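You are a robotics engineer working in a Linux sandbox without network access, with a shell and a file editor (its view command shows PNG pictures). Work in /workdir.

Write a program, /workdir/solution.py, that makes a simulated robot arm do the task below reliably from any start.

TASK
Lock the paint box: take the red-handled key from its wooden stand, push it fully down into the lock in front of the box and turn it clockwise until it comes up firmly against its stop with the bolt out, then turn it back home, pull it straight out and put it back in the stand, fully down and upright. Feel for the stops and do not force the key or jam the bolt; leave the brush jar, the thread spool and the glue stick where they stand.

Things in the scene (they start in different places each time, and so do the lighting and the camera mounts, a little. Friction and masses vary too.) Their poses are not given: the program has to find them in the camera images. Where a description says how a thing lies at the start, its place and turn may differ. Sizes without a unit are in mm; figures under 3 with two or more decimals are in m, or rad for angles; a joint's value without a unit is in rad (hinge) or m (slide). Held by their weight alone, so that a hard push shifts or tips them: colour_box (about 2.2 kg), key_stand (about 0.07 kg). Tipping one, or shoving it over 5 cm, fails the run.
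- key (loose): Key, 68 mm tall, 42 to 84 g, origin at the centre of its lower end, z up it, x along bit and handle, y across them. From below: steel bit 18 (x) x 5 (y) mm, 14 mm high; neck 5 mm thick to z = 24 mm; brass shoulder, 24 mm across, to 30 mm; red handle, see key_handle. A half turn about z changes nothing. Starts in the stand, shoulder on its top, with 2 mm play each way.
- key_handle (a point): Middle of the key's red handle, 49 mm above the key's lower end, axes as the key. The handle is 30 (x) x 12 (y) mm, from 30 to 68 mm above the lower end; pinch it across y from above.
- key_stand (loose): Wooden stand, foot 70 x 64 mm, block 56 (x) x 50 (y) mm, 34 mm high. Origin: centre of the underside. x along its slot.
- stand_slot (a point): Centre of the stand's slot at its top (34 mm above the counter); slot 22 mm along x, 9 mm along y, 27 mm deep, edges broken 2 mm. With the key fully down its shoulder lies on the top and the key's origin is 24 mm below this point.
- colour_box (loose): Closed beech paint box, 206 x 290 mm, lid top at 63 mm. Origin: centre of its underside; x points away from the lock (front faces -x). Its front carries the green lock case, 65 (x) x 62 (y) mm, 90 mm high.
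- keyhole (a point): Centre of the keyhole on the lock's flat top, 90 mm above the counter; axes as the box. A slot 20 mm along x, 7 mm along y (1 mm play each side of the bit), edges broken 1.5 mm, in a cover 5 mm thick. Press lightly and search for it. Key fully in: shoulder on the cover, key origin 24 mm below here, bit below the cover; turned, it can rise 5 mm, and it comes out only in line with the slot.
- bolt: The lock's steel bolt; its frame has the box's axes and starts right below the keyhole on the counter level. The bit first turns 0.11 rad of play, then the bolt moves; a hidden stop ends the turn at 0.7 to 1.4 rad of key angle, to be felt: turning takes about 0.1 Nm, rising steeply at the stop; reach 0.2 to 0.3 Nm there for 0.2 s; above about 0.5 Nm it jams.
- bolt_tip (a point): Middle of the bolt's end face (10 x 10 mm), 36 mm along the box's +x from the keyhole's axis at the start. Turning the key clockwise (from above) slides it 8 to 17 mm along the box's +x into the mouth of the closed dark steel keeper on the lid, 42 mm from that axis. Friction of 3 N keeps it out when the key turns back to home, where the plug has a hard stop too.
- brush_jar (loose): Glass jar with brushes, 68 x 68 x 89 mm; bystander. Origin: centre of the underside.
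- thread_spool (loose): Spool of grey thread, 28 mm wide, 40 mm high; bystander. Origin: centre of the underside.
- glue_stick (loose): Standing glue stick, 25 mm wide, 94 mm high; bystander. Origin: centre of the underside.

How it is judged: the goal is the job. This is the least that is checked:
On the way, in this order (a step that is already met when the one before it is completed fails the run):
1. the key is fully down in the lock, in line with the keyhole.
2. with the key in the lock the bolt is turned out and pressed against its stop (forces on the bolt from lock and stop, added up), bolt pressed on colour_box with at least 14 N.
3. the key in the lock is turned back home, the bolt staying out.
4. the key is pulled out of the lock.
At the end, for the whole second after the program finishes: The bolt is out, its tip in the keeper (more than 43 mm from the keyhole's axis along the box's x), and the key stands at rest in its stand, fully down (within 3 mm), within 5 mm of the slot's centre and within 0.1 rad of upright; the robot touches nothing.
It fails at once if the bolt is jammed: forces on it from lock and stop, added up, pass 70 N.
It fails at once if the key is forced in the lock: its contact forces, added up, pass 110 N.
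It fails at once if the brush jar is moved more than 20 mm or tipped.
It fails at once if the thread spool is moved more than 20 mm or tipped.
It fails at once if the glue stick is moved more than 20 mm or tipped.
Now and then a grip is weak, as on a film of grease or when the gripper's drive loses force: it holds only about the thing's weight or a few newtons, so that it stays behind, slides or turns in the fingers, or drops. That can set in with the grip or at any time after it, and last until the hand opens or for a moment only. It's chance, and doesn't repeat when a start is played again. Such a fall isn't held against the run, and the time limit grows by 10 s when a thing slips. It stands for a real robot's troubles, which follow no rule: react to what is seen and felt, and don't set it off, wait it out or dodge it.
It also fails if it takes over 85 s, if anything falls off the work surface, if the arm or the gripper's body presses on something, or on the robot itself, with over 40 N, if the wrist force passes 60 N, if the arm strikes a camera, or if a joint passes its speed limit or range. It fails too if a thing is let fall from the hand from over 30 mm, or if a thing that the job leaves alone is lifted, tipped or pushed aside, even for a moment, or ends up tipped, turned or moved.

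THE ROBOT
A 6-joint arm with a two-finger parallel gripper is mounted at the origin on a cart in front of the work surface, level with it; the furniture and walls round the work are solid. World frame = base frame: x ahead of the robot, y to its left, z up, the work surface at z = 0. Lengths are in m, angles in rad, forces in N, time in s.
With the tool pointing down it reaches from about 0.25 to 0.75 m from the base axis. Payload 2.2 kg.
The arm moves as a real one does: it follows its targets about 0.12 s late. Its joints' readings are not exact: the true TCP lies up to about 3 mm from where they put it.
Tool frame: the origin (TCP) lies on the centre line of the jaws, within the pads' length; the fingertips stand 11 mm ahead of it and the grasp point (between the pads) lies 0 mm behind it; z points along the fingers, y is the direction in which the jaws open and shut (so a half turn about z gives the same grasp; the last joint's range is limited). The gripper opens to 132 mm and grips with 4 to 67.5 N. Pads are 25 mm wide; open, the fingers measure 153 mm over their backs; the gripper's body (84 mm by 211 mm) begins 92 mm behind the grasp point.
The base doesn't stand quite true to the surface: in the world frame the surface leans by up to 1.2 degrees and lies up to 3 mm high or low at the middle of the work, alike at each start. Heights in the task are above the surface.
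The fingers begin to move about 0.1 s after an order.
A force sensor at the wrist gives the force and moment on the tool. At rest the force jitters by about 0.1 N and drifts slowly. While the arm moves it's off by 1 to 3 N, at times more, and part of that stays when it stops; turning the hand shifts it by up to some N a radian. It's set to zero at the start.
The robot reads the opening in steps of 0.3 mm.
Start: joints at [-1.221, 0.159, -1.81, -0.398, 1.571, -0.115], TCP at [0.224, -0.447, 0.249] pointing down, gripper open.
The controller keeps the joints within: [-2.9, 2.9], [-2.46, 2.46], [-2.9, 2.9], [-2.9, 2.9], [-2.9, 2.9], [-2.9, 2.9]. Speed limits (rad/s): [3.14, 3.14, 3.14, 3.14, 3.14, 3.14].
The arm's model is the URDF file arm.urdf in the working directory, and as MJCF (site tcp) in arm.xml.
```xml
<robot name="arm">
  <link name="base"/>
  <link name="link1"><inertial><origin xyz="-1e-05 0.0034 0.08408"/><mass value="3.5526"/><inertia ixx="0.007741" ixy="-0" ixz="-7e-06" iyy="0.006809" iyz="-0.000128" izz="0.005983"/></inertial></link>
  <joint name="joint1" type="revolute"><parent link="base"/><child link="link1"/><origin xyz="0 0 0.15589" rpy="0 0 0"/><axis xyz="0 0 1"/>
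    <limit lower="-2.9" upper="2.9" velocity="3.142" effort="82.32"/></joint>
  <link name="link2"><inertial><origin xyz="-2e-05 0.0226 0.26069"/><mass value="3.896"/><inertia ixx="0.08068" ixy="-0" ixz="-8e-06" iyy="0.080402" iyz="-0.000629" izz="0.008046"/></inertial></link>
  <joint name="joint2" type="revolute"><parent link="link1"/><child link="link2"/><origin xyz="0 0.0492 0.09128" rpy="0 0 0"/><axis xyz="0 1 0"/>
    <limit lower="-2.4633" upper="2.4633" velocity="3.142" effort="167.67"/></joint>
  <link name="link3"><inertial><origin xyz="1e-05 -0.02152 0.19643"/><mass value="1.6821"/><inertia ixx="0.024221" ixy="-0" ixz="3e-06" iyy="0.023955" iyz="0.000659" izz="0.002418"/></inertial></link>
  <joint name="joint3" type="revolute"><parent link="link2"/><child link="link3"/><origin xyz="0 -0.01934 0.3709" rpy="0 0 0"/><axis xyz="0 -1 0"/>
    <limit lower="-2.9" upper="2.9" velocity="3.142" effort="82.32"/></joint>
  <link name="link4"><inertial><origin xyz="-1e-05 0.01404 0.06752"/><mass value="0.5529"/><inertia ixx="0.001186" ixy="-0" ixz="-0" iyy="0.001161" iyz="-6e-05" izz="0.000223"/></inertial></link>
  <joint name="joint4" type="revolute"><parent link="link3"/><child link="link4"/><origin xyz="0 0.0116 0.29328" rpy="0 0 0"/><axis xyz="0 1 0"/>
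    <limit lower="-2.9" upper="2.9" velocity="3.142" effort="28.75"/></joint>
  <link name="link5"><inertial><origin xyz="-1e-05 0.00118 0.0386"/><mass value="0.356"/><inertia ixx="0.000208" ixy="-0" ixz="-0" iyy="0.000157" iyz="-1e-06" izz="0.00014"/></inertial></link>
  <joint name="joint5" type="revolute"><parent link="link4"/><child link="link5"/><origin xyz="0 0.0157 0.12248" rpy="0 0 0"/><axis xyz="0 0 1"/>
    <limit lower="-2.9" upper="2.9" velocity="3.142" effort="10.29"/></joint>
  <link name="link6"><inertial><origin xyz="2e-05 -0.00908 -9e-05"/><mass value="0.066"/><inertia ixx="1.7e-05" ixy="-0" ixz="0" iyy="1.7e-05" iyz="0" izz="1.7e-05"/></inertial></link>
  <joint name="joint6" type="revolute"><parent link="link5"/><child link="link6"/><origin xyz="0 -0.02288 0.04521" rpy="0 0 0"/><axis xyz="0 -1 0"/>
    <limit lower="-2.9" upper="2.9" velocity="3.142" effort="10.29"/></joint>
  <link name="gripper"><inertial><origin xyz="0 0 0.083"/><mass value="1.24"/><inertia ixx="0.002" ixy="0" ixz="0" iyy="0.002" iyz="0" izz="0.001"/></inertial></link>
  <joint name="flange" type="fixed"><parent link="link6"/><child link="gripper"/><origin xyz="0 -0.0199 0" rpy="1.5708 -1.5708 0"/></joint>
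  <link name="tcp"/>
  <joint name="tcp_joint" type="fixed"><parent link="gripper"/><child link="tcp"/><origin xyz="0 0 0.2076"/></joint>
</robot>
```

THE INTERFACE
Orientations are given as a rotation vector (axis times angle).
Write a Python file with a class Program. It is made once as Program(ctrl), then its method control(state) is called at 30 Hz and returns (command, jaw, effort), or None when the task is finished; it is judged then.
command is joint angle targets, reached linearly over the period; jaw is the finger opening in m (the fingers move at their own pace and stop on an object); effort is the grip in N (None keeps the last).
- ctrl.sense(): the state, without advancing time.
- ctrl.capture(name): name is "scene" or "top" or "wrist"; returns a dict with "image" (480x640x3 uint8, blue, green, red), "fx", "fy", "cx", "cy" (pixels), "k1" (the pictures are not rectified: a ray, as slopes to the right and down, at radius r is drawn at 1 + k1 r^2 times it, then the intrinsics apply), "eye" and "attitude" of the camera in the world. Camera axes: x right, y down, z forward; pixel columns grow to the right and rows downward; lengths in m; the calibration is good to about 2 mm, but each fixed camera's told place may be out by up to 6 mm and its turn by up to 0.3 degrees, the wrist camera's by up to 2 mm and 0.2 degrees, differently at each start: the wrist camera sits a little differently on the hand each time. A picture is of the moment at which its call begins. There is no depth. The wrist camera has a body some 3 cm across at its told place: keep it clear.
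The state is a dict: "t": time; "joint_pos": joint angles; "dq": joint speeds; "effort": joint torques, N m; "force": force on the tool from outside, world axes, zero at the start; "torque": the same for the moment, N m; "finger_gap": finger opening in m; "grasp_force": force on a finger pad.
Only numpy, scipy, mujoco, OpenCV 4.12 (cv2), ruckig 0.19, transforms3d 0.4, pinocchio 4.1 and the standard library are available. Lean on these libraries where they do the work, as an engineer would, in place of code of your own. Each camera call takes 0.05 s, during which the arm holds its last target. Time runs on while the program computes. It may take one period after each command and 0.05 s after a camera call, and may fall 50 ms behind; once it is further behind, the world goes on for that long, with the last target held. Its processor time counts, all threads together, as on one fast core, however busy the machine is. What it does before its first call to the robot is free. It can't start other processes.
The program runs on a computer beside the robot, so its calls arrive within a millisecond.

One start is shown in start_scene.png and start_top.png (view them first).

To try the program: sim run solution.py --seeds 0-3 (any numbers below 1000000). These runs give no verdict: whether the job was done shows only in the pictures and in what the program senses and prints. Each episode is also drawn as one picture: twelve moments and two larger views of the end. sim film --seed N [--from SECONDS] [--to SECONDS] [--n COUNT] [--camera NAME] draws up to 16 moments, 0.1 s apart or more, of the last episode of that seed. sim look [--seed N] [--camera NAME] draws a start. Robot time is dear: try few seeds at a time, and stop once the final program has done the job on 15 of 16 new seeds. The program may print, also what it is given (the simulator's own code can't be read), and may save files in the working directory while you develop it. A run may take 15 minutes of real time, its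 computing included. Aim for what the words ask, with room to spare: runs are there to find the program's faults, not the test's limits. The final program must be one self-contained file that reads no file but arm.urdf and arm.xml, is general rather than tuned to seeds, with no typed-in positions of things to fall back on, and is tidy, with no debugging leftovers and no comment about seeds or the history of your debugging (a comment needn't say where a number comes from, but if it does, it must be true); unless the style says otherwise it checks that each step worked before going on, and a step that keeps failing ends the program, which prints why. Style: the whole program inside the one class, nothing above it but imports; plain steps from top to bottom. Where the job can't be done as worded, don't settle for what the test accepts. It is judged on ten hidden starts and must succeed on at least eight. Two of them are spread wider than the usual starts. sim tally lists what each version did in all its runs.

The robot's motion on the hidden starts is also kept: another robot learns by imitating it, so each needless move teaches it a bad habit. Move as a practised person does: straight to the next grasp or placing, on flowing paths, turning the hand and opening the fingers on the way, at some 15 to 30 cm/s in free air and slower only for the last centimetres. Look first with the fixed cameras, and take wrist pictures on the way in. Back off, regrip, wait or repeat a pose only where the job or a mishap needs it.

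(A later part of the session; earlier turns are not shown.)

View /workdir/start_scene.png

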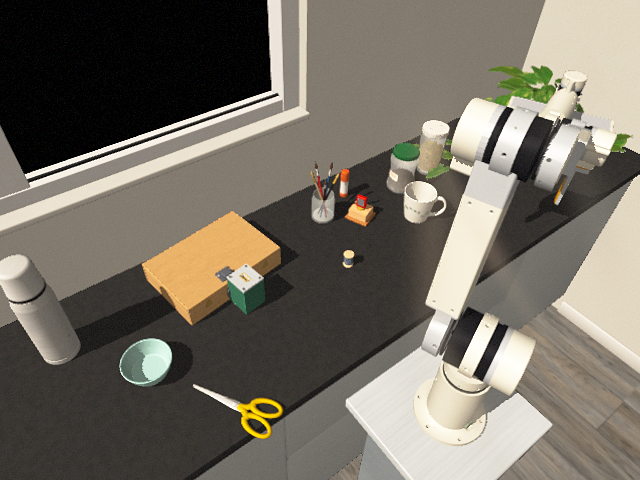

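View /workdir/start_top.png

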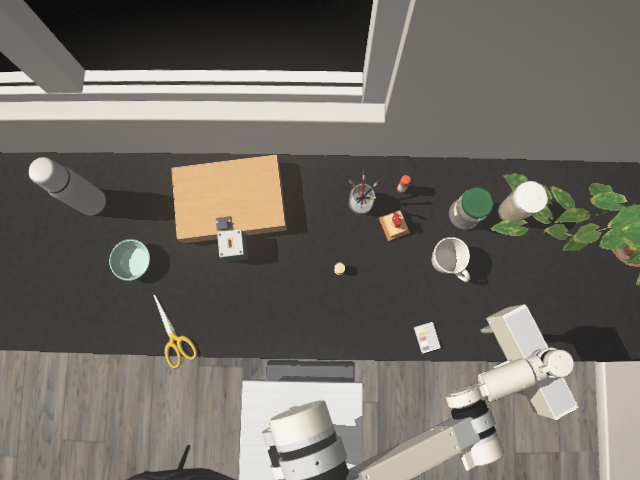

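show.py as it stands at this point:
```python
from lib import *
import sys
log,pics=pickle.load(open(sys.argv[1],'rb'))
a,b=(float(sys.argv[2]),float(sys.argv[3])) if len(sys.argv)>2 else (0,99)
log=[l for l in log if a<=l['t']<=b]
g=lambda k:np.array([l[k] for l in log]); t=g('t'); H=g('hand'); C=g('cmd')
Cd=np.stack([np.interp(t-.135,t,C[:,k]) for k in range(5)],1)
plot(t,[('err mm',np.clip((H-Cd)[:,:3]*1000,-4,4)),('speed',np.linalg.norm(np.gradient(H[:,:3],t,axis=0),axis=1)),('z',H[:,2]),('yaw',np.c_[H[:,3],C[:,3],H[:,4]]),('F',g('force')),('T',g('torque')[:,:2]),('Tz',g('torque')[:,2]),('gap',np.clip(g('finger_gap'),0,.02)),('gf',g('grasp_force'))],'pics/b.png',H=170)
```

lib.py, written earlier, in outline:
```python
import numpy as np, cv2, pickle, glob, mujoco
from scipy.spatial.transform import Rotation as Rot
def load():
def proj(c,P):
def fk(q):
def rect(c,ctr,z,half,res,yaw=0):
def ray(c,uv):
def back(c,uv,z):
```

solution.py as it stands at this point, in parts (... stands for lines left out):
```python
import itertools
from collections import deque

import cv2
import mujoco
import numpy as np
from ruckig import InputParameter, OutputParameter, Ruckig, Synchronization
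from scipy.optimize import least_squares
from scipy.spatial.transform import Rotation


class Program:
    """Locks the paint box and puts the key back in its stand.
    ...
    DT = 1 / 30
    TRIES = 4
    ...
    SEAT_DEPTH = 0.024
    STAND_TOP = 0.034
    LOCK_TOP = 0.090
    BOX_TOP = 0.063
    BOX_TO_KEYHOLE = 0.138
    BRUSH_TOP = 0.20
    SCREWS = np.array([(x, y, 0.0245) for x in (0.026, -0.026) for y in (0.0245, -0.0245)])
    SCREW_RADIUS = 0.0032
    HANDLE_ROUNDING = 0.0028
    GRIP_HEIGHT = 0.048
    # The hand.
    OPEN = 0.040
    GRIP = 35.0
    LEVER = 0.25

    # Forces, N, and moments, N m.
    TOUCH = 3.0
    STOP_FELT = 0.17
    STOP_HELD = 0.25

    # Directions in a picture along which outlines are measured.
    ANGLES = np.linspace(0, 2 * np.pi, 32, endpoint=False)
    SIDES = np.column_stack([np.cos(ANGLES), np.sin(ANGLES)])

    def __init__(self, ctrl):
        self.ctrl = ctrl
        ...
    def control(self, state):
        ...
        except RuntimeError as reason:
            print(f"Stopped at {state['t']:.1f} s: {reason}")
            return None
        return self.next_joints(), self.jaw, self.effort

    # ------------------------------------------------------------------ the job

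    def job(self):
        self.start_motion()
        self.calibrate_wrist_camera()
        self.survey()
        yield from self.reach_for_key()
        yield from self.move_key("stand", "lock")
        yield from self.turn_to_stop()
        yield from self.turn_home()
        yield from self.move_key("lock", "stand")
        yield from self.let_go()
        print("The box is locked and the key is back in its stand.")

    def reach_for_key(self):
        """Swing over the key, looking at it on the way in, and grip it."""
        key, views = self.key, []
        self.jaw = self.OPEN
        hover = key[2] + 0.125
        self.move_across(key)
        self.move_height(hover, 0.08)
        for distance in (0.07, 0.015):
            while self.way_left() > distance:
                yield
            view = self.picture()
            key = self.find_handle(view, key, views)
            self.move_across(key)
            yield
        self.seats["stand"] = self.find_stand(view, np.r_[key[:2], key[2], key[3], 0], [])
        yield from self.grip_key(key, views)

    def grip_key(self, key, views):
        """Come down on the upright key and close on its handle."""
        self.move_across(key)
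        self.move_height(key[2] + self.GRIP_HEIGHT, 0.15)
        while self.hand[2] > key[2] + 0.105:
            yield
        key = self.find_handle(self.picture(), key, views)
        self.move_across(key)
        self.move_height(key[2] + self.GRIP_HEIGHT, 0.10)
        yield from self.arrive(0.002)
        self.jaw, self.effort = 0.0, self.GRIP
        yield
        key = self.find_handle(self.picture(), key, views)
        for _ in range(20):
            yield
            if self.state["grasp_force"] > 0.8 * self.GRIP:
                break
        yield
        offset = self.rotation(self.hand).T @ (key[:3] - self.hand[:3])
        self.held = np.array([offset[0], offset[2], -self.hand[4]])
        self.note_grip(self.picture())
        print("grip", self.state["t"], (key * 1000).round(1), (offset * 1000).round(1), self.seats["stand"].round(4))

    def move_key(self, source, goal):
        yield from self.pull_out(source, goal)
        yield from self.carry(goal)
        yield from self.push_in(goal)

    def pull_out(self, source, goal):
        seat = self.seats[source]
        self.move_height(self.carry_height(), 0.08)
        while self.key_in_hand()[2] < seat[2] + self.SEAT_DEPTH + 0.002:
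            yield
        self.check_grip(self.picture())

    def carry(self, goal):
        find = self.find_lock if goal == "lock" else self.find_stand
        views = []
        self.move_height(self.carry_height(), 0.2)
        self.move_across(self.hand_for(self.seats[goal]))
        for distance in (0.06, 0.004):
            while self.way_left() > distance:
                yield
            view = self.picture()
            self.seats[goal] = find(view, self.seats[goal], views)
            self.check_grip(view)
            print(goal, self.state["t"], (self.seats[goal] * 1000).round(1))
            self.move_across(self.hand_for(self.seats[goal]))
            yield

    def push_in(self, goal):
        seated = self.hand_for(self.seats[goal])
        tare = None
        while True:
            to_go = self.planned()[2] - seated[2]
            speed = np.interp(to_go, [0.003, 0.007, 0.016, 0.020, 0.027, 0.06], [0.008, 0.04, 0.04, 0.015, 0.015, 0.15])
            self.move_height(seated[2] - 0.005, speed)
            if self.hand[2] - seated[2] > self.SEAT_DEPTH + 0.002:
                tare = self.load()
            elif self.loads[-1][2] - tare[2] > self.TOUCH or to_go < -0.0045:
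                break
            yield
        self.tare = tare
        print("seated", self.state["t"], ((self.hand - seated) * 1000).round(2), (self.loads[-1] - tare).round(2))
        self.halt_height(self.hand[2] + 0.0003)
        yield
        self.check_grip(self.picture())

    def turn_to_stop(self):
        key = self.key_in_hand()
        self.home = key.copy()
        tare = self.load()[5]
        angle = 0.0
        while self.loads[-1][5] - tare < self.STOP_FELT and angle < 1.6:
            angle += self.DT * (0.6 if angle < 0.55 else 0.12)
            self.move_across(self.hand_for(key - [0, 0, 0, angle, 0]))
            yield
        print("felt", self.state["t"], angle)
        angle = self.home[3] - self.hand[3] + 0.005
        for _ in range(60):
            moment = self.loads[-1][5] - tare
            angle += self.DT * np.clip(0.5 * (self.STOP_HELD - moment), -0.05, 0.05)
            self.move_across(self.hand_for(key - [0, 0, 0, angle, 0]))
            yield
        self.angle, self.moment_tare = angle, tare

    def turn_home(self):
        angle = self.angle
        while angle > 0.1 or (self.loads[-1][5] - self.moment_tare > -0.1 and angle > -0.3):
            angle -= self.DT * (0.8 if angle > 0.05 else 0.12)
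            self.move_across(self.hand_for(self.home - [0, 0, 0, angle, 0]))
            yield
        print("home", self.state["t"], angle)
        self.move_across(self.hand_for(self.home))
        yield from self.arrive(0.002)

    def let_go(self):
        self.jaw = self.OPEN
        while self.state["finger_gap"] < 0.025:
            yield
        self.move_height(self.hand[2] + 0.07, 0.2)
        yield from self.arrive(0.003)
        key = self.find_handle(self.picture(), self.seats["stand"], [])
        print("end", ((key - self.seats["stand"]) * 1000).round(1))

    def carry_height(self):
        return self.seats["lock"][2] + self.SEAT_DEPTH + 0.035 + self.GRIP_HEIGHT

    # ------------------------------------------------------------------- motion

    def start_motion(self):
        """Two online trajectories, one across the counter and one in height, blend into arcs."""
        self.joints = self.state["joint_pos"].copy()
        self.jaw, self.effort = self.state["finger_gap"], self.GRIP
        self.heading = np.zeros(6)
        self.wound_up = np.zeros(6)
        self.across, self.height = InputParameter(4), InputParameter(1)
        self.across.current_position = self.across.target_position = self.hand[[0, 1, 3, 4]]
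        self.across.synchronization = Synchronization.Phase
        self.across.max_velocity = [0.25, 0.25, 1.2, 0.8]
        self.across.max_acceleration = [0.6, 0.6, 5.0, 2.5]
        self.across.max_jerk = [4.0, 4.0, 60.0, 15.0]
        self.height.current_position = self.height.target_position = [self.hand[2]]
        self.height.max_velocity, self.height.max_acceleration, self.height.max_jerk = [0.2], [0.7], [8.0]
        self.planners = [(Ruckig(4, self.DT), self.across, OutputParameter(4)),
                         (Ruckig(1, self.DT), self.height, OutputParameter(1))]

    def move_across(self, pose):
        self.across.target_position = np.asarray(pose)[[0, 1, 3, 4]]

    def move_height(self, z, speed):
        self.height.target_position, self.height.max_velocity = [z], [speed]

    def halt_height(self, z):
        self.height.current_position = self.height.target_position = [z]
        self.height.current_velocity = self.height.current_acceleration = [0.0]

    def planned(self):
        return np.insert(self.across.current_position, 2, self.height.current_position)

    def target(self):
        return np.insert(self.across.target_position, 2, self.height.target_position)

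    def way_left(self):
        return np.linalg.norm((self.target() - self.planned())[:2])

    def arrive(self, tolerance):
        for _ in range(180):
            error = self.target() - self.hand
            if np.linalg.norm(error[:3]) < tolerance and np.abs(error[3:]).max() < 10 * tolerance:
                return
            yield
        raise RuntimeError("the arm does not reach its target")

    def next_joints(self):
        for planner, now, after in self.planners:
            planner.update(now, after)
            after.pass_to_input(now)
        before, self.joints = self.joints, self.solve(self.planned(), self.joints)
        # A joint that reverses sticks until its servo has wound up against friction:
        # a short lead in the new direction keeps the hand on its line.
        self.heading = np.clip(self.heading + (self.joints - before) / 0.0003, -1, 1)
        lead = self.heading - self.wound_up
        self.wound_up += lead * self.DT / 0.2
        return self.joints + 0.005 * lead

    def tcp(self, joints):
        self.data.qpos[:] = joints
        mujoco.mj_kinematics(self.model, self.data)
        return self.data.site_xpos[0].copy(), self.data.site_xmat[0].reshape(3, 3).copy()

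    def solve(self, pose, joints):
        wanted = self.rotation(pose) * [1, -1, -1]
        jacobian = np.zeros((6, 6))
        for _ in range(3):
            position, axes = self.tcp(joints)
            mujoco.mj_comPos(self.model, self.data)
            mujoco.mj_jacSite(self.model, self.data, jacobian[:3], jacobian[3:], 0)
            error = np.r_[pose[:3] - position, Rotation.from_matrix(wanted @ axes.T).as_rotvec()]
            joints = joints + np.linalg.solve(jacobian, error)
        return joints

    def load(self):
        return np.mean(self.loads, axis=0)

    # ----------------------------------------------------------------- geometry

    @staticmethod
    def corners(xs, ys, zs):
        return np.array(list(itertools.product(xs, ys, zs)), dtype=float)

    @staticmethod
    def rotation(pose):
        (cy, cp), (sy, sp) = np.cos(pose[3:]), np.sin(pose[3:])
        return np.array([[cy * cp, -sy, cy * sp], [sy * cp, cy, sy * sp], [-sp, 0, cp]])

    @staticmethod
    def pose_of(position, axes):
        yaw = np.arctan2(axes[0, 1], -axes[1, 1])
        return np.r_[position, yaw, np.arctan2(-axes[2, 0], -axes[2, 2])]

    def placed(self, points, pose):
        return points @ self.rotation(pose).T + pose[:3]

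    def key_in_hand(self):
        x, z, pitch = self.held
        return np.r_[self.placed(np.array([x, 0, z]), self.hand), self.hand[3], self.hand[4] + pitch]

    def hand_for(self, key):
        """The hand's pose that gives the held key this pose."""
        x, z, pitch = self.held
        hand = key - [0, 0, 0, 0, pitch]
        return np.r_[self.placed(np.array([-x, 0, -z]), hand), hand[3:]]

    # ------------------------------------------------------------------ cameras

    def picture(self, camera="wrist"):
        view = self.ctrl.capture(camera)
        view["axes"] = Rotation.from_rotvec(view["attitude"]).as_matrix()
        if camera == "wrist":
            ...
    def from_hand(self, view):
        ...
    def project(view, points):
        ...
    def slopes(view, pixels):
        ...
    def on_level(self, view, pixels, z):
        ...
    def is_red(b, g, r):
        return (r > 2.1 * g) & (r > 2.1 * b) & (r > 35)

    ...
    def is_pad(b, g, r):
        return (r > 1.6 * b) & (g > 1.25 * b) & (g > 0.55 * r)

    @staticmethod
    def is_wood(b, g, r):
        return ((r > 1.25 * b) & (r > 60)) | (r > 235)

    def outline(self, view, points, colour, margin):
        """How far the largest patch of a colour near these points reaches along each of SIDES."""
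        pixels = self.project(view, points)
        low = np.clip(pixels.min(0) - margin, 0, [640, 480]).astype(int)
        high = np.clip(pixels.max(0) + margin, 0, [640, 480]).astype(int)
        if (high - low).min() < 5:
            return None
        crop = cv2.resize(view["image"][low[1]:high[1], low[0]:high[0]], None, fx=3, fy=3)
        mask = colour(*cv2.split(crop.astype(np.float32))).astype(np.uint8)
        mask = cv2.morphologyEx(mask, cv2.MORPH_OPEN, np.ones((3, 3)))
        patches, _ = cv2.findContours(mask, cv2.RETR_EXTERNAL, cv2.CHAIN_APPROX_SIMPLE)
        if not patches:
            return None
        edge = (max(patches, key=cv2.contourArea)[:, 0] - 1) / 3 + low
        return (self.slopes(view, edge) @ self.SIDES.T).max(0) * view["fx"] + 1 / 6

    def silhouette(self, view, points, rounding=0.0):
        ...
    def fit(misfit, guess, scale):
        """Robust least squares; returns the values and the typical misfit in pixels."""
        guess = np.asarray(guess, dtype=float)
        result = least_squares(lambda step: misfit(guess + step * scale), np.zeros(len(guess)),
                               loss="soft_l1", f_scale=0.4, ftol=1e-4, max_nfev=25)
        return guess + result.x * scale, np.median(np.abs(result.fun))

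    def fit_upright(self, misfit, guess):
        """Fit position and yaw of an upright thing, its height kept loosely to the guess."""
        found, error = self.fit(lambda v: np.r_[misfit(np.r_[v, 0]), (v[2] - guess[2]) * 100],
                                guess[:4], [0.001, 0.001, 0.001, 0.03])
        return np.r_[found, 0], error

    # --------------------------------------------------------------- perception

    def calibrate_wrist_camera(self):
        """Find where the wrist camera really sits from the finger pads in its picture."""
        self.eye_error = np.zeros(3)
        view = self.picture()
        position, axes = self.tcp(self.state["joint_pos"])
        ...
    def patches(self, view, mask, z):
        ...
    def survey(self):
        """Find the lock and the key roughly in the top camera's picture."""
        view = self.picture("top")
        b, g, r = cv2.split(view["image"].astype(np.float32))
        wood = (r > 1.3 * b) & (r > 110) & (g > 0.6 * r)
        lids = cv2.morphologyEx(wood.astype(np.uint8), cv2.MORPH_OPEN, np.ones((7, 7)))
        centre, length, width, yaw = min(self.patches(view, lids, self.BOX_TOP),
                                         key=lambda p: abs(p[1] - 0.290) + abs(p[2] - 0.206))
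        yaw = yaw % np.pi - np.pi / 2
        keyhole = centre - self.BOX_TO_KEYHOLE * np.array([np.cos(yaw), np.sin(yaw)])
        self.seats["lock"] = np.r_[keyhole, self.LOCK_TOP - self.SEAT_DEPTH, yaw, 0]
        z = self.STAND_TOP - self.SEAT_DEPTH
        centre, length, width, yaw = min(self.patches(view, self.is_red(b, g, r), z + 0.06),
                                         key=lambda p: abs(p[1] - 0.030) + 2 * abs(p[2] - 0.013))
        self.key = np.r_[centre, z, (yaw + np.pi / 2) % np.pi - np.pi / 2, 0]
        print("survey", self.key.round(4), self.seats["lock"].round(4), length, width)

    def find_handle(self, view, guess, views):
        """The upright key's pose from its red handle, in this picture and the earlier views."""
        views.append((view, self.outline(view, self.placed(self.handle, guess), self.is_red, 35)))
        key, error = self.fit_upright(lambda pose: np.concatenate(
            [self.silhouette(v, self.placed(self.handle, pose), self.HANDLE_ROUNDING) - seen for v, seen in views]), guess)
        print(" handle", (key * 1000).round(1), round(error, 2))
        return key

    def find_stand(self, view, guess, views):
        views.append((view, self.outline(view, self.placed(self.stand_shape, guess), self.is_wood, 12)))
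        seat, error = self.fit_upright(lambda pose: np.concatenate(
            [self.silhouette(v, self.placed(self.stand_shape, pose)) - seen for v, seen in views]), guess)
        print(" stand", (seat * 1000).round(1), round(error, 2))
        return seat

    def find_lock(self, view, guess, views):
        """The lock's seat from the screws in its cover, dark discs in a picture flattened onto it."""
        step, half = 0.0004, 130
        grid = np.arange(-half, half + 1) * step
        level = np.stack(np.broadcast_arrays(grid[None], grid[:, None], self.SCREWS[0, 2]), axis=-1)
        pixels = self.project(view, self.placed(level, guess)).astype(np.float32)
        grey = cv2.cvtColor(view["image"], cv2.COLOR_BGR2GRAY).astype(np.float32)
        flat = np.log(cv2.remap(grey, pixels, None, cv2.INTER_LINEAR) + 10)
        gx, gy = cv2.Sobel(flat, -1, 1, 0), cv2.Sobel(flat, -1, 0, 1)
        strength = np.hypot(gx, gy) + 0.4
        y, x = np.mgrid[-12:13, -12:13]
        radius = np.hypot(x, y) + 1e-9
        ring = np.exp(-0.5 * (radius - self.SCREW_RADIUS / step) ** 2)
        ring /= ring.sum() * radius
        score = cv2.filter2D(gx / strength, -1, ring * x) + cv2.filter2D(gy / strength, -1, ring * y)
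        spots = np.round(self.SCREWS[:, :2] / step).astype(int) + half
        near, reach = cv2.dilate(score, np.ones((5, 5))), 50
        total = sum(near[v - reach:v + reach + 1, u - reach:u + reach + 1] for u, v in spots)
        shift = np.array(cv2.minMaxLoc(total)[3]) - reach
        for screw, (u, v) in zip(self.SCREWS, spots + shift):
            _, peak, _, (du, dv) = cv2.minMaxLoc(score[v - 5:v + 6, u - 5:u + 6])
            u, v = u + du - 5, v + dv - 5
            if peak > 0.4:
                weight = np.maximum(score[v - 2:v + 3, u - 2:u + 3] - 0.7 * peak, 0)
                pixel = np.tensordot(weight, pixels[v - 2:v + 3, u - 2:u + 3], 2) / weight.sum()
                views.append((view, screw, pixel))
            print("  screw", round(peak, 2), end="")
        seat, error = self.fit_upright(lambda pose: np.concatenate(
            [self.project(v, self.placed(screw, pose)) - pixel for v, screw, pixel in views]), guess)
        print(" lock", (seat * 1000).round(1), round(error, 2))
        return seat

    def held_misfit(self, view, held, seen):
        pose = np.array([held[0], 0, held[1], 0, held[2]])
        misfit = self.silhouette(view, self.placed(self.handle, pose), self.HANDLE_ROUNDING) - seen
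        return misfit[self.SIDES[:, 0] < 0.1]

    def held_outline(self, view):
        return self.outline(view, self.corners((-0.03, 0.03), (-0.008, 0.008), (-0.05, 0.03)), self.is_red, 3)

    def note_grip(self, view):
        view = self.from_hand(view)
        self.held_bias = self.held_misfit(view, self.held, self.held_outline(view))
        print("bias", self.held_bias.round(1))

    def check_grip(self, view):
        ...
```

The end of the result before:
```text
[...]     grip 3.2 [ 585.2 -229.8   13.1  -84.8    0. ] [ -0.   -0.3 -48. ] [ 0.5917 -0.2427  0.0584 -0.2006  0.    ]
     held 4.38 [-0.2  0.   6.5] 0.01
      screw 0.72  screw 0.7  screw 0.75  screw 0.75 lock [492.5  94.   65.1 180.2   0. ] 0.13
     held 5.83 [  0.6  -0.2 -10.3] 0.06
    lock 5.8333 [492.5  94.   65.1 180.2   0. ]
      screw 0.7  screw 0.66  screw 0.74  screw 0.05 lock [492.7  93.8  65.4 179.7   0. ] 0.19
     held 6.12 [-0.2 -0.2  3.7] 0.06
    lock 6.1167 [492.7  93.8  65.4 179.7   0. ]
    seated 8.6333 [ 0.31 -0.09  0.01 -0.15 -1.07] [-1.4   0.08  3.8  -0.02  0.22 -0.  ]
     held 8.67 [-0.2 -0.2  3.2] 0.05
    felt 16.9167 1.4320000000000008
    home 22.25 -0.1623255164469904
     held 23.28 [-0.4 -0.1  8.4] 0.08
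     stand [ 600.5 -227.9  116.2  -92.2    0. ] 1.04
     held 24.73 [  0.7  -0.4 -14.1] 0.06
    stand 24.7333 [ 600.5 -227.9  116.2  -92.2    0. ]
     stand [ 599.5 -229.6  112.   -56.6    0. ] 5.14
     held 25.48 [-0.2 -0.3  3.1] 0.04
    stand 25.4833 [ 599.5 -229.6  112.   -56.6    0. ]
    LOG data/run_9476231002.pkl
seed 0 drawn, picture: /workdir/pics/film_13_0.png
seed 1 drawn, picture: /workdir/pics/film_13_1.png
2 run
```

```bash
cd /workdir; python show.py data/run_9476339585.pkl; python - <<'E'
from lib import *
log,pics=pickle.load(open('data/run_9476231002.pkl','rb'))
ims=[p['image'] for p in pics]; print(len(ims))
cv2.imwrite('pics/a.png',np.vstack([np.hstack([ims[i] for i in r]) for r in ((2,3,5),(10,12,13))]))
E
```

View /workdir/pics/b.png

View /workdir/pics/a.png

```text
14
```

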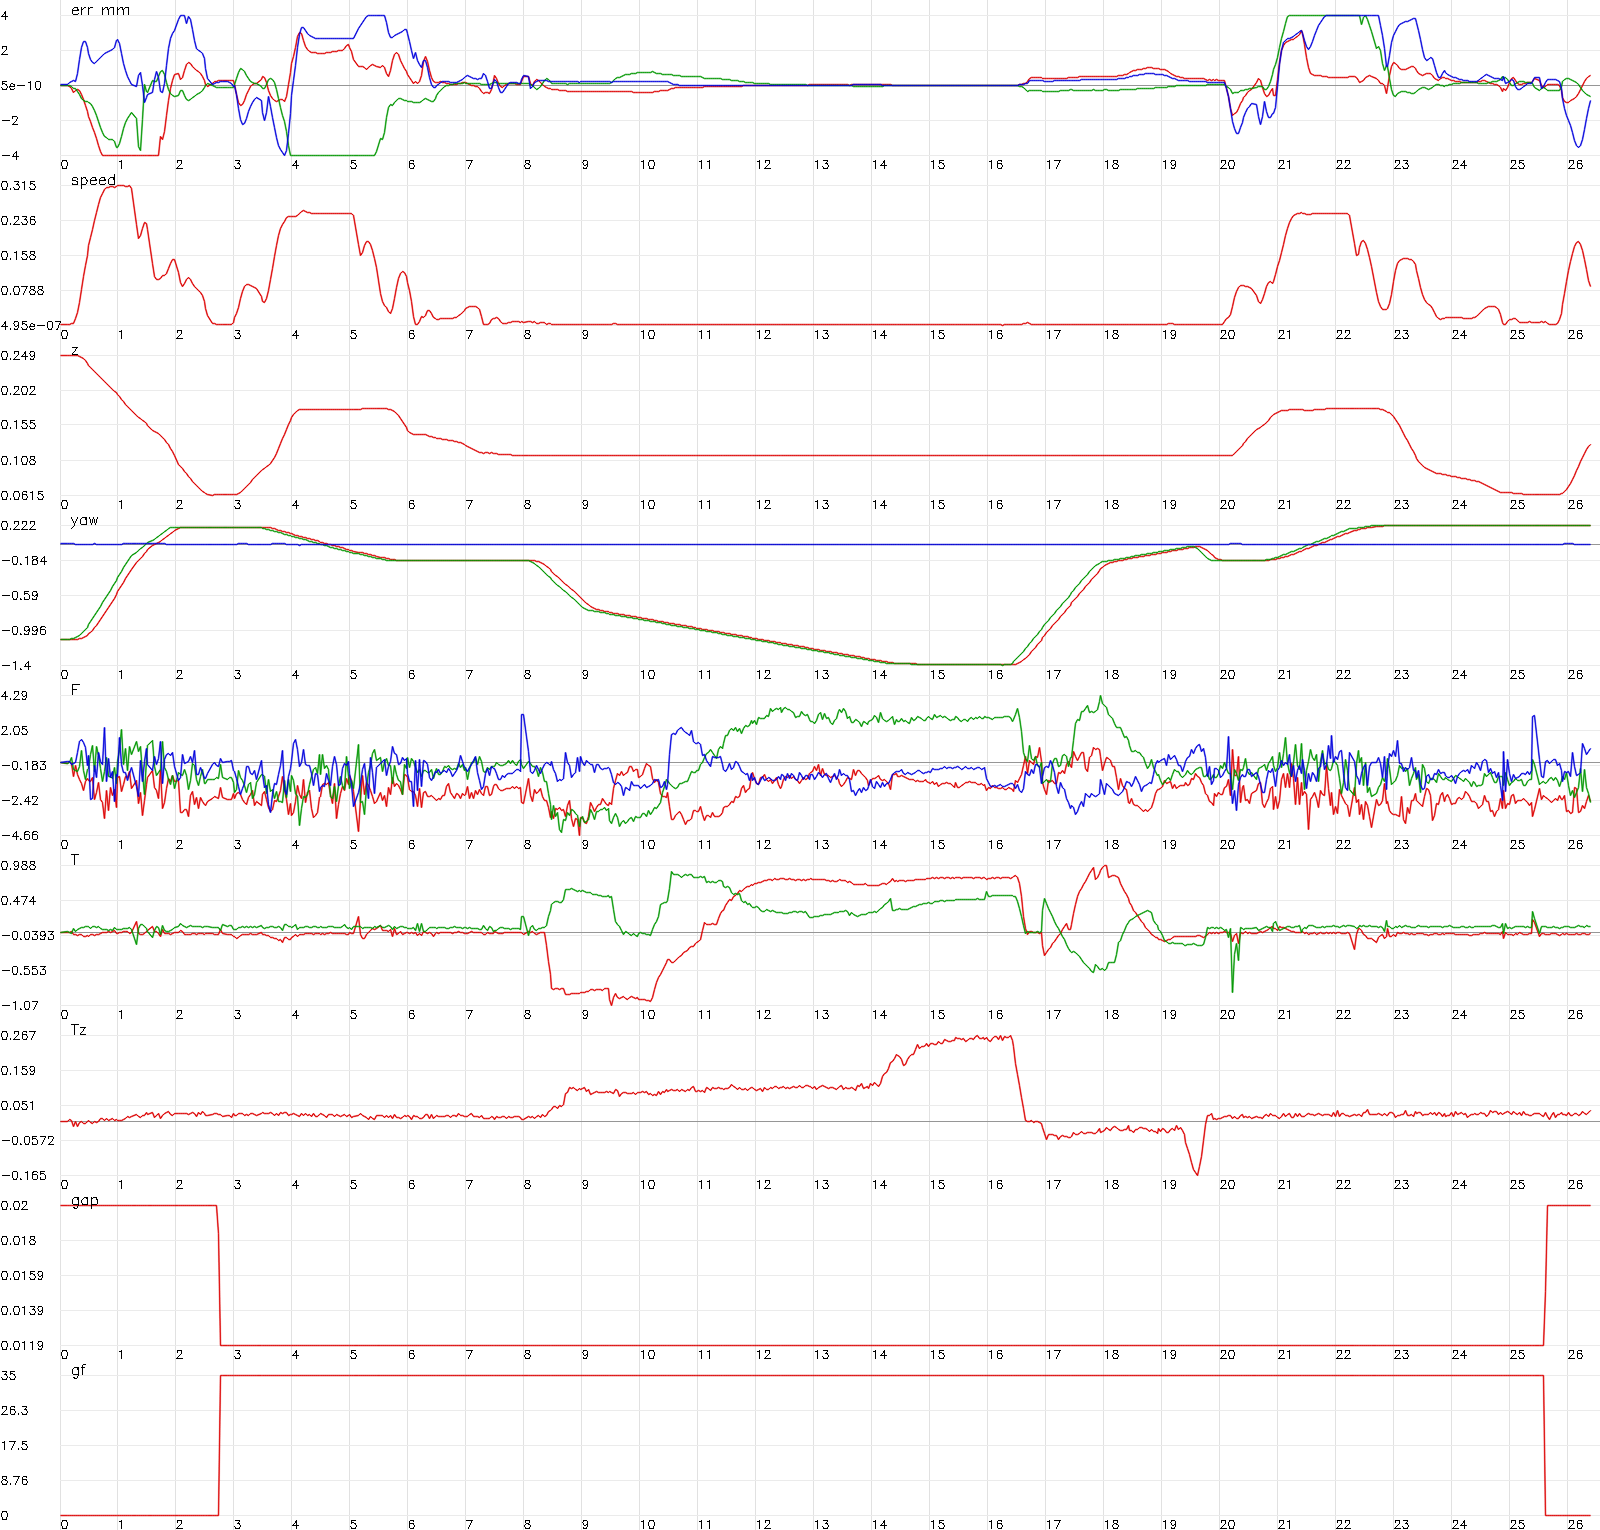

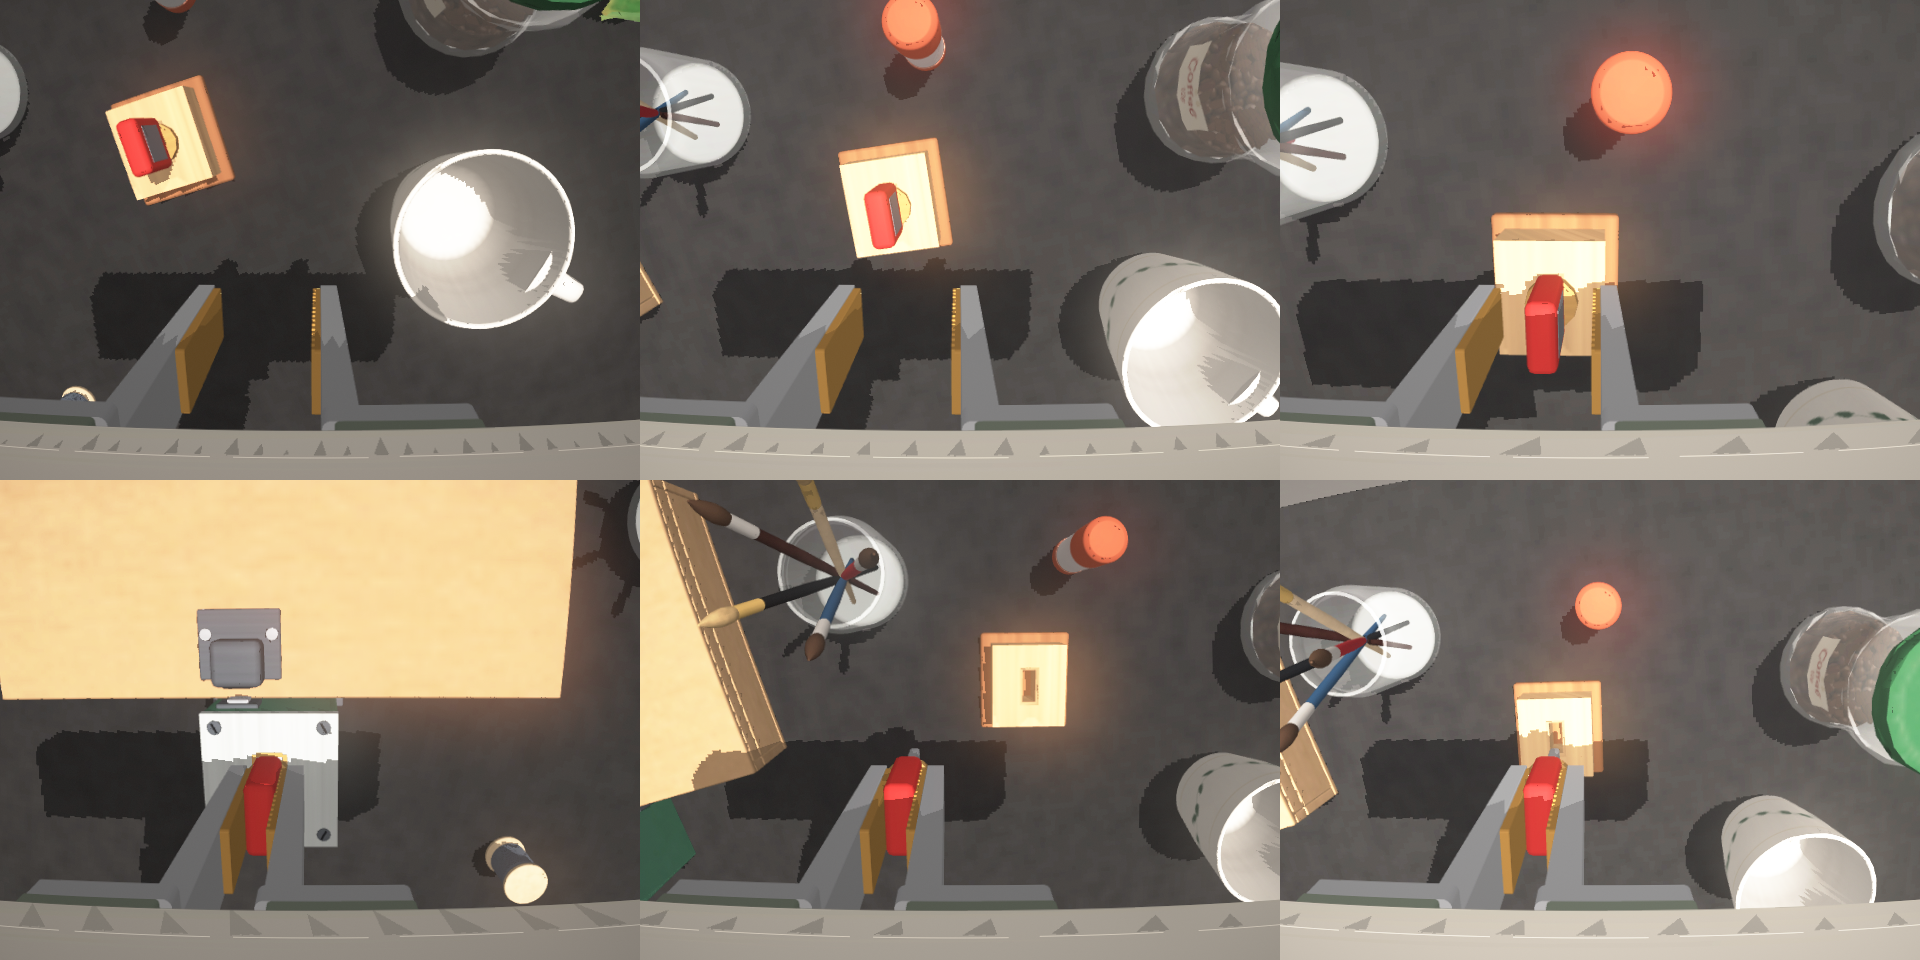

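```bash
cd /workdir; cat > edit1.py <<'E'
import re
s=open('solution.py').read()
a=s.index("    def job(self):"); b=s.index("    # ------------------------------------------------------------------- motion")
s=s[:a]+'''    def job(self):
        self.start_motion()
        self.calibrate_wrist_camera()
        self.survey()
        yield from self.reach_for_key()
        yield from self.move_key("stand", "lock")
        yield from self.turn_to_stop()
        yield from self.turn_home()
        yield from self.move_key("lock", "stand")
        yield from self.let_go()
        print("The box is locked and the key is back in its stand.")

    def reach_for_key(self):
        """Swing over the key, looking at it on the way in, and grip it."""
        key, views = self.seats["stand"], []
        self.jaw = self.OPEN
        self.move_across(key)
        self.move_height(key[2] + 0.125, 0.08)
        for distance in (0.07, 0.015):
            while self.way_left() > distance:
                yield
            view = self.picture()
            key = self.find_handle(view, key, views, trust=0.1)
            self.move_across(key)
            yield
        self.seats["stand"] = self.find_stand(view, key, [])
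        self.move_height(key[2] + self.GRIP_HEIGHT, 0.15)
        while self.hand[2] > key[2] + 0.105:
            yield
        key = self.find_handle(self.picture(), key, views, trust=0.1)
        self.seats["stand"][2] = key[2]
        yield from self.grip_key(key)

    def grip_key(self, key):
        """Come down on the upright key, close on its handle and note how it sits in the hand."""
        for _ in range(self.TRIES):
            self.move_across(key)
            self.move_height(key[2] + self.GRIP_HEIGHT, 0.10)
            yield from self.arrive(0.002)
            self.jaw, self.effort = 0.0, self.GRIP
            yield
            key = self.find_handle(self.picture(), key, [])
            if (yield from self.wait_for(self.gripping, 0.8)):
                yield
                offset = self.rotation(self.hand).T @ (key[:3] - self.hand[:3])
                self.note_grip(self.picture(), [offset[0], offset[2], -self.hand[4]])
                print("grip", self.state["t"], (key * 1000).round(1), (offset * 1000).round(1), self.seats["stand"].round(4))
                return
            yield from self.open_hand()
            key = self.find_handle(self.picture(), key, [])
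        raise RuntimeError("the fingers get no firm grip on the key")

    def regrip(self, seat):
        """Let go of the key where it sits and take it afresh."""
        print(f"The grip is weak: taking the key again in the {seat}.", self.state["t"])
        yield from self.open_hand()
        guess = np.r_[self.seats[seat][:3], self.hand[3], 0]
        yield from self.grip_key(self.find_handle(self.picture(), guess, []))

    def move_key(self, source, goal):
        """Take the key from one seat to the other; a key that slips is put back and taken again."""
        for _ in range(2 * self.TRIES):
            if not (yield from self.pull_out(source, goal)):
                if self.holding():
                    yield from self.push_in(source)
                yield from self.regrip(source)
            elif (yield from self.carry(goal)) and (yield from self.push_in(goal)):
                return
            else:
                raise RuntimeError("the key was dropped")
        raise RuntimeError(f"the key does not come out of the {source}")

    def pull_out(self, source, goal):
        """Draw the key straight up; true if it came along, firmly held."""
        if self.slipped or not self.gripping():
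            return False
        tare = self.load()
        self.move_height(self.carry_height(), 0.08)
        while self.key_in_hand()[2] < self.seats[source][2] + self.SEAT_DEPTH + 0.002:
            yield
            if not self.gripping() or self.loads[-1][2] < tare[2] - self.STUCK:
                self.halt_height(self.hand[2])
                yield
                self.check_grip(self.picture())
                return False
        self.check_grip(self.picture())
        if self.slipped:
            self.halt_height(self.planned()[2])
        return not self.slipped

    def carry(self, goal):
        """Swing the key over a seat, looking at both on the way in; false if it is lost."""
        views = []
        self.move_height(self.carry_height(), 0.2)
        self.move_across(self.hand_for(self.seats[goal]))
        for distance in (0.06, 0.004):
            while self.way_left() > distance and self.holding():
                yield
            if not self.holding():
                return False
            self.aim(goal, views)
            self.move_height(self.hand_for(self.seats[goal])[2] + self.SEAT_DEPTH + 0.012, 0.12)
            yield
        return True

    def aim(self, goal, views):
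        """Look at a seat and at the key in the hand, and line the two up."""
        view = self.picture()
        find = self.find_lock if goal == "lock" else self.find_stand
        self.seats[goal] = find(view, self.seats[goal], views)
        self.check_grip(view)
        self.move_across(self.hand_for(self.seats[goal]))

    def push_in(self, goal):
        """Lower the key until its shoulder is felt on the seat; false if it is lost.

        A key that lands beside the slot is lifted a little and tried at the next spot.
        """
        for spot in self.SEARCH:
            seat = self.seats[goal].copy()
            seat[:3] = self.placed(np.r_[spot, 0], seat)
            yield from self.lower_into(seat)
            if not self.holding():
                return False
            self.check_grip(self.picture())
            key = self.key_in_hand()
            print("seated", self.state["t"], ((key - seat) * 1000).round(2))
            if key[2] < seat[2] + 0.004:
                self.seats[goal][:3] = *seat[:2], key[2] if not self.slipped else seat[2]
                return True
            self.move_height(self.hand_for(seat)[2] + self.SEAT_DEPTH + 0.005, 0.06)
            yield from self.arrive(0.002)
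            self.aim(goal, [])
        raise RuntimeError(f"the key does not go into the {goal}")

    def lower_into(self, seat):
        """One guarded descent: slow at the slot's mouth and again at the bottom."""
        tare = self.load()
        while self.holding():
            seated = self.hand_for(seat)
            self.move_across(seated)
            to_go = self.planned()[2] - seated[2]
            speed = np.interp(to_go, [0.003, 0.008, 0.017, 0.021, 0.028, 0.07], [0.008, 0.045, 0.045, 0.016, 0.016, 0.15])
            key = self.key_in_hand()
            if key[2] > seat[2] + self.SEAT_DEPTH + 0.003:
                tare = self.load()
                lined_up = np.linalg.norm(key[:2] - seat[:2]) < 0.0015 and np.abs(key[3:] - seat[3:]).max() < 0.04
                if to_go < self.SEAT_DEPTH + 0.006 and not lined_up:
                    speed = 0.0
            elif self.loads[-1][2] - tare[2] > self.TOUCH or to_go < -0.004:
                break
            else:
                self.give_way(seat, tare)
            self.sink(speed)
            yield
        self.tare = tare
        self.halt_height(self.hand[2] + 0.0003)
        yield

    def give_way(self, seat, tare):
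        """Shift a seat's place towards where it pushes the key; the wrist moment tells that best."""
        moment = (self.loads[-1] - tare)[3:5]
        push = np.array([-moment[1], moment[0]]) / self.LEVER
        seat[:2] += (push - np.clip(push, -3, 3)) * 0.0005 * self.DT

    def turn_to_stop(self):
        """Turn clockwise and hold the bolt firmly against its stop."""
        angle = yield from self.turn_until_felt(1, self.STOP_MOMENT, 0.4, fast_until=0.6, limit=1.65)
        if angle < 0.6:
            raise RuntimeError(f"the key binds after only {angle:.2f} rad")
        print(f"Bolt on its stop at {angle:.2f} rad.", self.state["t"])

    def turn_home(self):
        """Turn back to the plug's home stop, then take up the play to line up with the slot."""
        angle = yield from self.turn_until_felt(-1, self.HOME_MOMENT, 0.06, fast_until=0.0, limit=-0.4)
        print("home", self.state["t"], angle)
        if angle > 0.05:
            raise RuntimeError(f"the key binds {angle:.2f} rad short of home")
        self.move_across(self.hand_for(self.seats["lock"]))
        yield from self.arrive(0.003)

    def turn_until_felt(self, way, moment, hold, fast_until, limit):
        """Turn the key (way 1 is clockwise) until a moment has been held; returns its angle.

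        The target leads the hand only by as much as would wind the stop up to that moment.
        """
        seat, speed, held_for, regrips = self.seats["lock"], 0.0, 0.0, 0
        deadline = self.state["t"] + 25
        while held_for < hold:
            if self.slipped or not self.gripping():
                regrips += 1
                if regrips > self.TRIES:
                    raise RuntimeError("the key keeps slipping while it is turned")
                yield from self.regrip("lock")
                speed = held_for = 0.0
            angle = seat[3] - self.hand[3]
            if way * (angle - limit) > 0 or self.state["t"] > deadline:
                raise RuntimeError(f"no stop was felt by {angle:.2f} rad")
            felt = way * (self.loads[-1][5] - self.tare[5])
            held_for = held_for + self.DT if felt > 0.86 * moment else 0.0
            wanted = (moment - felt) / self.STOP_STIFFNESS / self.LAG
            if felt < 0.65 * moment:
                wanted = max(wanted, min(0.8, 3 * way * (fast_until - angle) + 0.2), 0.2)
            speed = min(wanted, speed + 4 * self.DT)
            self.give_way(seat, self.tare)
            self.halt_across(self.hand_for(seat - [0, 0, 0, angle + way * speed * self.LAG, 0]))
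            yield
        return angle

    def let_go(self):
        """Release the key, rise clear and check that it stands in the stand."""
        yield from self.open_hand()
        self.move_height(self.hand[2] + 0.07, 0.2)
        yield from self.arrive(0.003)
        key = self.find_handle(self.picture(), self.seats["stand"], [], trust=0.3)
        print("end", ((key - self.seats["stand"]) * 1000).round(1))
        if np.linalg.norm((key - self.seats["stand"])[:3]) > 0.005:
            raise RuntimeError("the key is not seated in its stand")

    def carry_height(self):
        return self.seats["lock"][2] + self.SEAT_DEPTH + 0.035 + self.GRIP_HEIGHT

    # --------------------------------------------------------------------- hand

    def holding(self):
        return self.state["finger_gap"] > 0.008

    def gripping(self):
        return abs(self.state["finger_gap"] - 0.012) < 0.0015 and self.state["grasp_force"] > 0.6 * self.GRIP

    def open_hand(self):
        self.jaw = self.OPEN
        if not (yield from self.wait_for(lambda: self.state["finger_gap"] > 0.8 * self.OPEN, 2.0)):
            raise RuntimeError("the fingers do not open")

    def wait_for(self, condition, seconds):
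        deadline = self.state["t"] + seconds
        while not condition():
            if self.state["t"] > deadline:
                return False
            yield
        return True

'''+s[b:]
s=s.replace('''    STOP_FELT = 0.17
    STOP_HELD = 0.25
''','''    STUCK = 20.0
    STOP_MOMENT = 0.26
    HOME_MOMENT = 0.13
    STOP_STIFFNESS = 3.3  # N m/rad, through the pads
    LAG = 0.17  # s from an order until its effect is sensed

    # Spots round a slot at which the key is tried, m.
    SEARCH = 0.001 * np.array([(0, 0), (0, 0), (2.5, 0), (-2.5, 0), (0, 2.5), (0, -2.5),
                               (3, 3), (3, -3), (-3, -3), (-3, 3), (5, 0), (-5, 0)])
''')
s=s.replace("from ruckig import Input","from ruckig import ControlInterface, Input")
s=s.replace('''        self.height.target_position, self.height.max_velocity = [z], [speed]

    def halt_height(self, z):
        self.height.current_position = self.height.target_position = [z]
''','''        self.height.control_interface = ControlInterface.Position
        self.height.target_position, self.height.target_velocity, self.height.max_velocity = [z], [0.0], [speed]

    def sink(self, speed):
        self.height.control_interface = ControlInterface.Velocity
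        self.height.target_velocity = [-speed]

    def halt_across(self, pose):
        self.move_across(pose)
        self.across.current_position = self.across.target_position
        self.across.current_velocity = self.across.current_acceleration = [0.0] * 4

    def halt_height(self, z):
        self.move_height(z, 0.1)
        self.height.current_position = [z]
''')
s=s.replace("return (r > 2.1 * g) & (r > 2.1 * b) & (r > 35)","return (r > 1.8 * g) & (r - g > 4 * (g - b)) & (r > 1.6 * b) & (r > 35)")
a=s.index("    @staticmethod\n    def is_wood"); b=s.index("    def outline(")
s=s[:a]+s[b:]
a=s.index("    def fit_upright"); b=s.index("    # --------------------------------------------------------------- perception")
s=s[:a]+'''    def fit_upright(self, misfit, guess, trust):
        """Fit position and yaw of an upright thing; trust (pixels per mm) ties its height to the guess."""
        found, error = self.fit(lambda v: np.r_[misfit(np.r_[v, 0]), (v[2] - guess[2]) * 1000 * trust],
                                guess[:4], [0.001, 0.001, 0.001, 0.03])
        return np.r_[found, 0], error

'''+s[b:]
s=s.replace("self.key = np.r_",'self.seats["stand"] = np.r_').replace("self.key.round(4)",'self.seats["stand"].round(4)')
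s=s.replace("def find_handle(self, view, guess, views):","def find_handle(self, view, guess, views, trust=30):")
s=s.replace("- seen for v, seen in views]), guess)\n        print(\" handle","- seen for v, seen in views]), guess, trust)\n        print(\" handle")
s=s.replace("for v, screw, pixel in views]), guess)","for v, screw, pixel in views]), guess, 0.1)")
a=s.index("    def find_stand"); b=s.index("    def find_lock")
s=s[:a]+'''    def find_stand(self, view, seat, views):
        """The stand's seat from the edges of its outline against the counter."""
        blue, _, red = cv2.split(view["image"].astype(np.float32))
        woodiness = np.minimum(red, 200) + red - blue
        half = self.state["finger_gap"] / 2 + 0.014
        fingers = self.corners((-0.017, 0.017), (-half, half), (-0.014, 0.06))
        fingers = cv2.convexHull(self.project(self.from_hand(view), fingers).astype(np.float32))
        for reach in (14, 4):
            hull = cv2.convexHull(self.project(view, self.placed(self.stand_shape, seat)).astype(np.float32),
                                  returnPoints=False)[:, 0]
            starts, ends = self.stand_shape[hull], self.stand_shape[np.roll(hull, -1)]
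            points = np.vstack([np.linspace(a, b, int(np.linalg.norm(b - a) / 0.004) + 2)[1:-1] for a, b in zip(starts, ends)])
            along = np.vstack([[b - a] * int(np.linalg.norm(b - a) / 0.004) for a, b in zip(starts, ends) if np.linalg.norm(b - a) >= 0.004])
            pixels = self.project(view, self.placed(points, seat))
            along = self.project(view, self.placed(points + 0.01 * along, seat)) - pixels
            outward = along[:, ::-1] * [1, -1] / np.linalg.norm(along, axis=1, keepdims=True)
            steps = np.arange(-reach - 1, reach + 1.1, 0.25)
            lines = (pixels[:, None] + steps[:, None] * outward[:, None]).astype(np.float32)
            profile = cv2.remap(woodiness, lines, None, cv2.INTER_LINEAR, borderMode=cv2.BORDER_REPLICATE)
            drop = profile[:, :-8] - profile[:, 8:]
            edges = pixels + steps[4 + drop.argmax(1), None] * outward
            good = (drop.max(1) > 40) & [cv2.pointPolygonTest(fingers, tuple(p), False) < 0 for p in edges]
            seen = views + [(view, points[good], edges[good], outward[good])]
            seat, error = self.fit_upright(lambda pose: np.concatenate(
                [((self.project(v, self.placed(p, pose)) - e) * n).sum(1) for v, p, e, n in seen]), seat, 30)
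        views[:] = seen
        print(" stand", (seat * 1000).round(1), round(error, 2), good.sum(), len(good))
        return seat

'''+s[b:]
a=s.index("    def note_grip")
s=s[:a]+'''    def note_grip(self, view, held):
        view = self.from_hand(view)
        self.held, self.slipped = np.array(held), False
        self.held_bias = self.held_misfit(view, self.held, self.held_outline(view))

    def check_grip(self, view):
        """See whether the key has moved in the fingers, and if so where it is now."""
        view = self.from_hand(view)
        seen = self.held_outline(view)
        if seen is None or not self.holding():
            self.slipped = True
            return
        held, error = self.fit(lambda v: self.held_misfit(view, v, seen) - self.held_bias, self.held, [0.001, 0.001, 0.02])
        print(" held", round(self.state["t"], 2), ((held - self.held) * 1000).round(1), round(error, 2))
        if (np.abs(held - self.held) > [0.0015, 0.0015, 0.04]).any():
            self.held, self.slipped = held, True
'''
open('solution.py','w').write(s)
E
python edit1.py; cat > off.py <<'E'
from lib import *
import sys,time
np.set_printoptions(suppress=True,linewidth=170)
from solution import Program
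class C:
    def capture(s,n): return dict(s.v)
def make(pics):
    c=C(); p=Program(c)
    def pic(i):
        c.v=pics[i]; p.state=pics[i]['st']; p.hand=p.pose_of(*p.tcp(p.state['joint_pos'])); return p.picture(pics[i]['name'])
    c.v=pics[0]; p.state=pics[0]['st']; p.calibrate_wrist_camera(); c.v=pics[1]; p.survey()
    return p,pic
if __name__=='__main__':
  for f in sorted(glob.glob('data/run_*')):
    log,pics=pickle.load(open(f,'rb')); p,pic=make(pics)
    k=p.seats['stand']; V=[]
    for i in (2,3,4,5):
        v=pic(i); t=time.process_time(); k=p.find_handle(v,k,V,.1); print(time.process_time()-t)
    p.find_handle(pic(5),k,[])
    for i in (2,3,4,12,13):
        v=pic(i); t=time.process_time(); p.find_stand(v,k+[.002,-.002,0,.1,0],[]); print(time.process_time()-t)
    V=[]
    for i in (8,9):
        v=pic(i); t=time.process_time(); p.find_lock(v,p.seats['lock'],V); print(time.process_time()-t)
    p.note_grip(pic(6),[0,-.048,0])
    for i in range(7,14): p.check_grip(pic(i))
E
python off.py
```

```text
eye [ 1.52309065 -1.48004377 -0.10675277] 0.3032369503458696
survey [ 0.5807 -0.2218  0.01   -0.1615  0.    ] [0.4867 0.1011 0.066  0.1799 0.    ] 0.0331592857837677 0.010449901223182678
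 handle [ 585.1 -229.5   13.2  -73.     0. ] 0.16
0.012218097000000094
 handle [ 585.2 -229.5   12.9  -78.2    0. ] 0.2
0.006949452999999828
 handle [ 585.2 -229.7   13.4  -80.7    0. ] 0.22
0.00729773899999997
 handle [ 585.2 -229.7   13.3  -82.     0. ] 0.28
0.007786429000000039
 handle [ 585.4 -229.9   13.3  -89.6    0. ] 0.32
 stand [ 585.1 -228.2   13.2  -84.5    0. ] 0.61 78 79
0.014319906999999965
 stand [ 585.1 -228.9   13.3  -88.7    0. ] 0.31 75 75
0.0179983039999998
 stand [ 584.7 -229.5   13.3  -86.5    0. ] 0.05 40 78
0.015827602999999968
 stand [ 584.9 -229.8   13.3  -88.8    0. ] 0.27 68 68
0.014274494999999998
 stand [ 584.7 -229.5   13.2  -87.     0. ] 0.26 55 78
0.014568981000000036
  screw 0.72  screw 0.7  screw 0.75  screw 0.75 lock [492.5  94.   65.1 180.2   0. ] 0.13
0.03721397900000012
  screw 0.69  screw 0.67  screw 0.74  screw 0.05 lock [492.7  93.8  65.4 179.9   0. ] 0.2
0.041454983999999806
 held 4.38 [-0.1 -0.2  2.1] 0.03
 held 5.83 [ 0.7 -0.  -9.5] 0.17
 held 6.12 [-0.2 -0.1  3.9] 0.12
 held 8.67 [-0.1 -0.3 -0.2] 0.06
 held 23.28 [-0.1 -0.3 -0.1] 0.06
 held 24.73 [  0.7  -0.3 -13.2] 0.08
 held 25.48 [-0.  -0.4 -0.8] 0.06
eye [ 1.86930724  0.40796779 -0.40066809] 0.2913470431743619
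survey [ 0.4907 -0.2653  0.01    0.1934  0.    ] [ 0.4708  0.1283  0.066  -0.187   0.    ] 0.03141990303993225 0.014912563376128674
 handle [ 485.6 -265.    14.7  204.7    0. ] 0.19
0.011442189999999908
 handle [ 485.8 -264.9   13.9  202.3    0. ] 0.24
0.006144257999999958
 handle [ 486.  -265.    13.8  197.4    0. ] 0.34
0.006183822999999977
 handle [ 486.1 -265.2   13.7  196.6    0. ] 0.39
0.007305026000000048
 handle [ 486.4 -265.4   13.7  189.2    0. ] 0.34
 stand [ 485.7 -265.2   13.7  238.7    0. ] 0.59 79 79
0.01314255700000011
 stand [ 486.1 -266.    13.7  233.6    0. ] 0.32 79 79
0.011981038000000055
 stand [ 485.5 -266.6   13.7  235.     0. ] 0.25 39 78
0.01233510499999979
 stand [ 485.4 -265.3   13.7  219.3    0. ] 0.5 75 75
0.01351962799999984
 stand [ 485.2 -265.2   13.7  228.4    0. ] 0.25 62 78
0.01275088099999988
  screw 0.7  screw 0.79  screw 0.72  screw 0.72 lock [ 468.2  128.    64.7 -190.9    0. ] 0.09
0.03409200800000001
  screw 0.78  screw 0.79  screw 0.39  screw 0.16 lock [ 468.5  127.6   65.5 -191.1    0. ] 0.16
0.03597530000000004
 held 3.38 [0.  0.1 0.7] 0.05
 held 5.07 [ 0.2 -0.1 -2.7] 0.06
 held 5.45 [-0.3 -0.2  6.2] 0.05
 held 8.0 [-0.3 -0.1  5.9] 0.06
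 held 20.55 [-0.3 -0.1  5.9] 0.06
 held 22.23 [ 0.4 -0.4 -9.4] 0.04
 held 22.62 [ 0.5  0.  -8.1] 0.05
```

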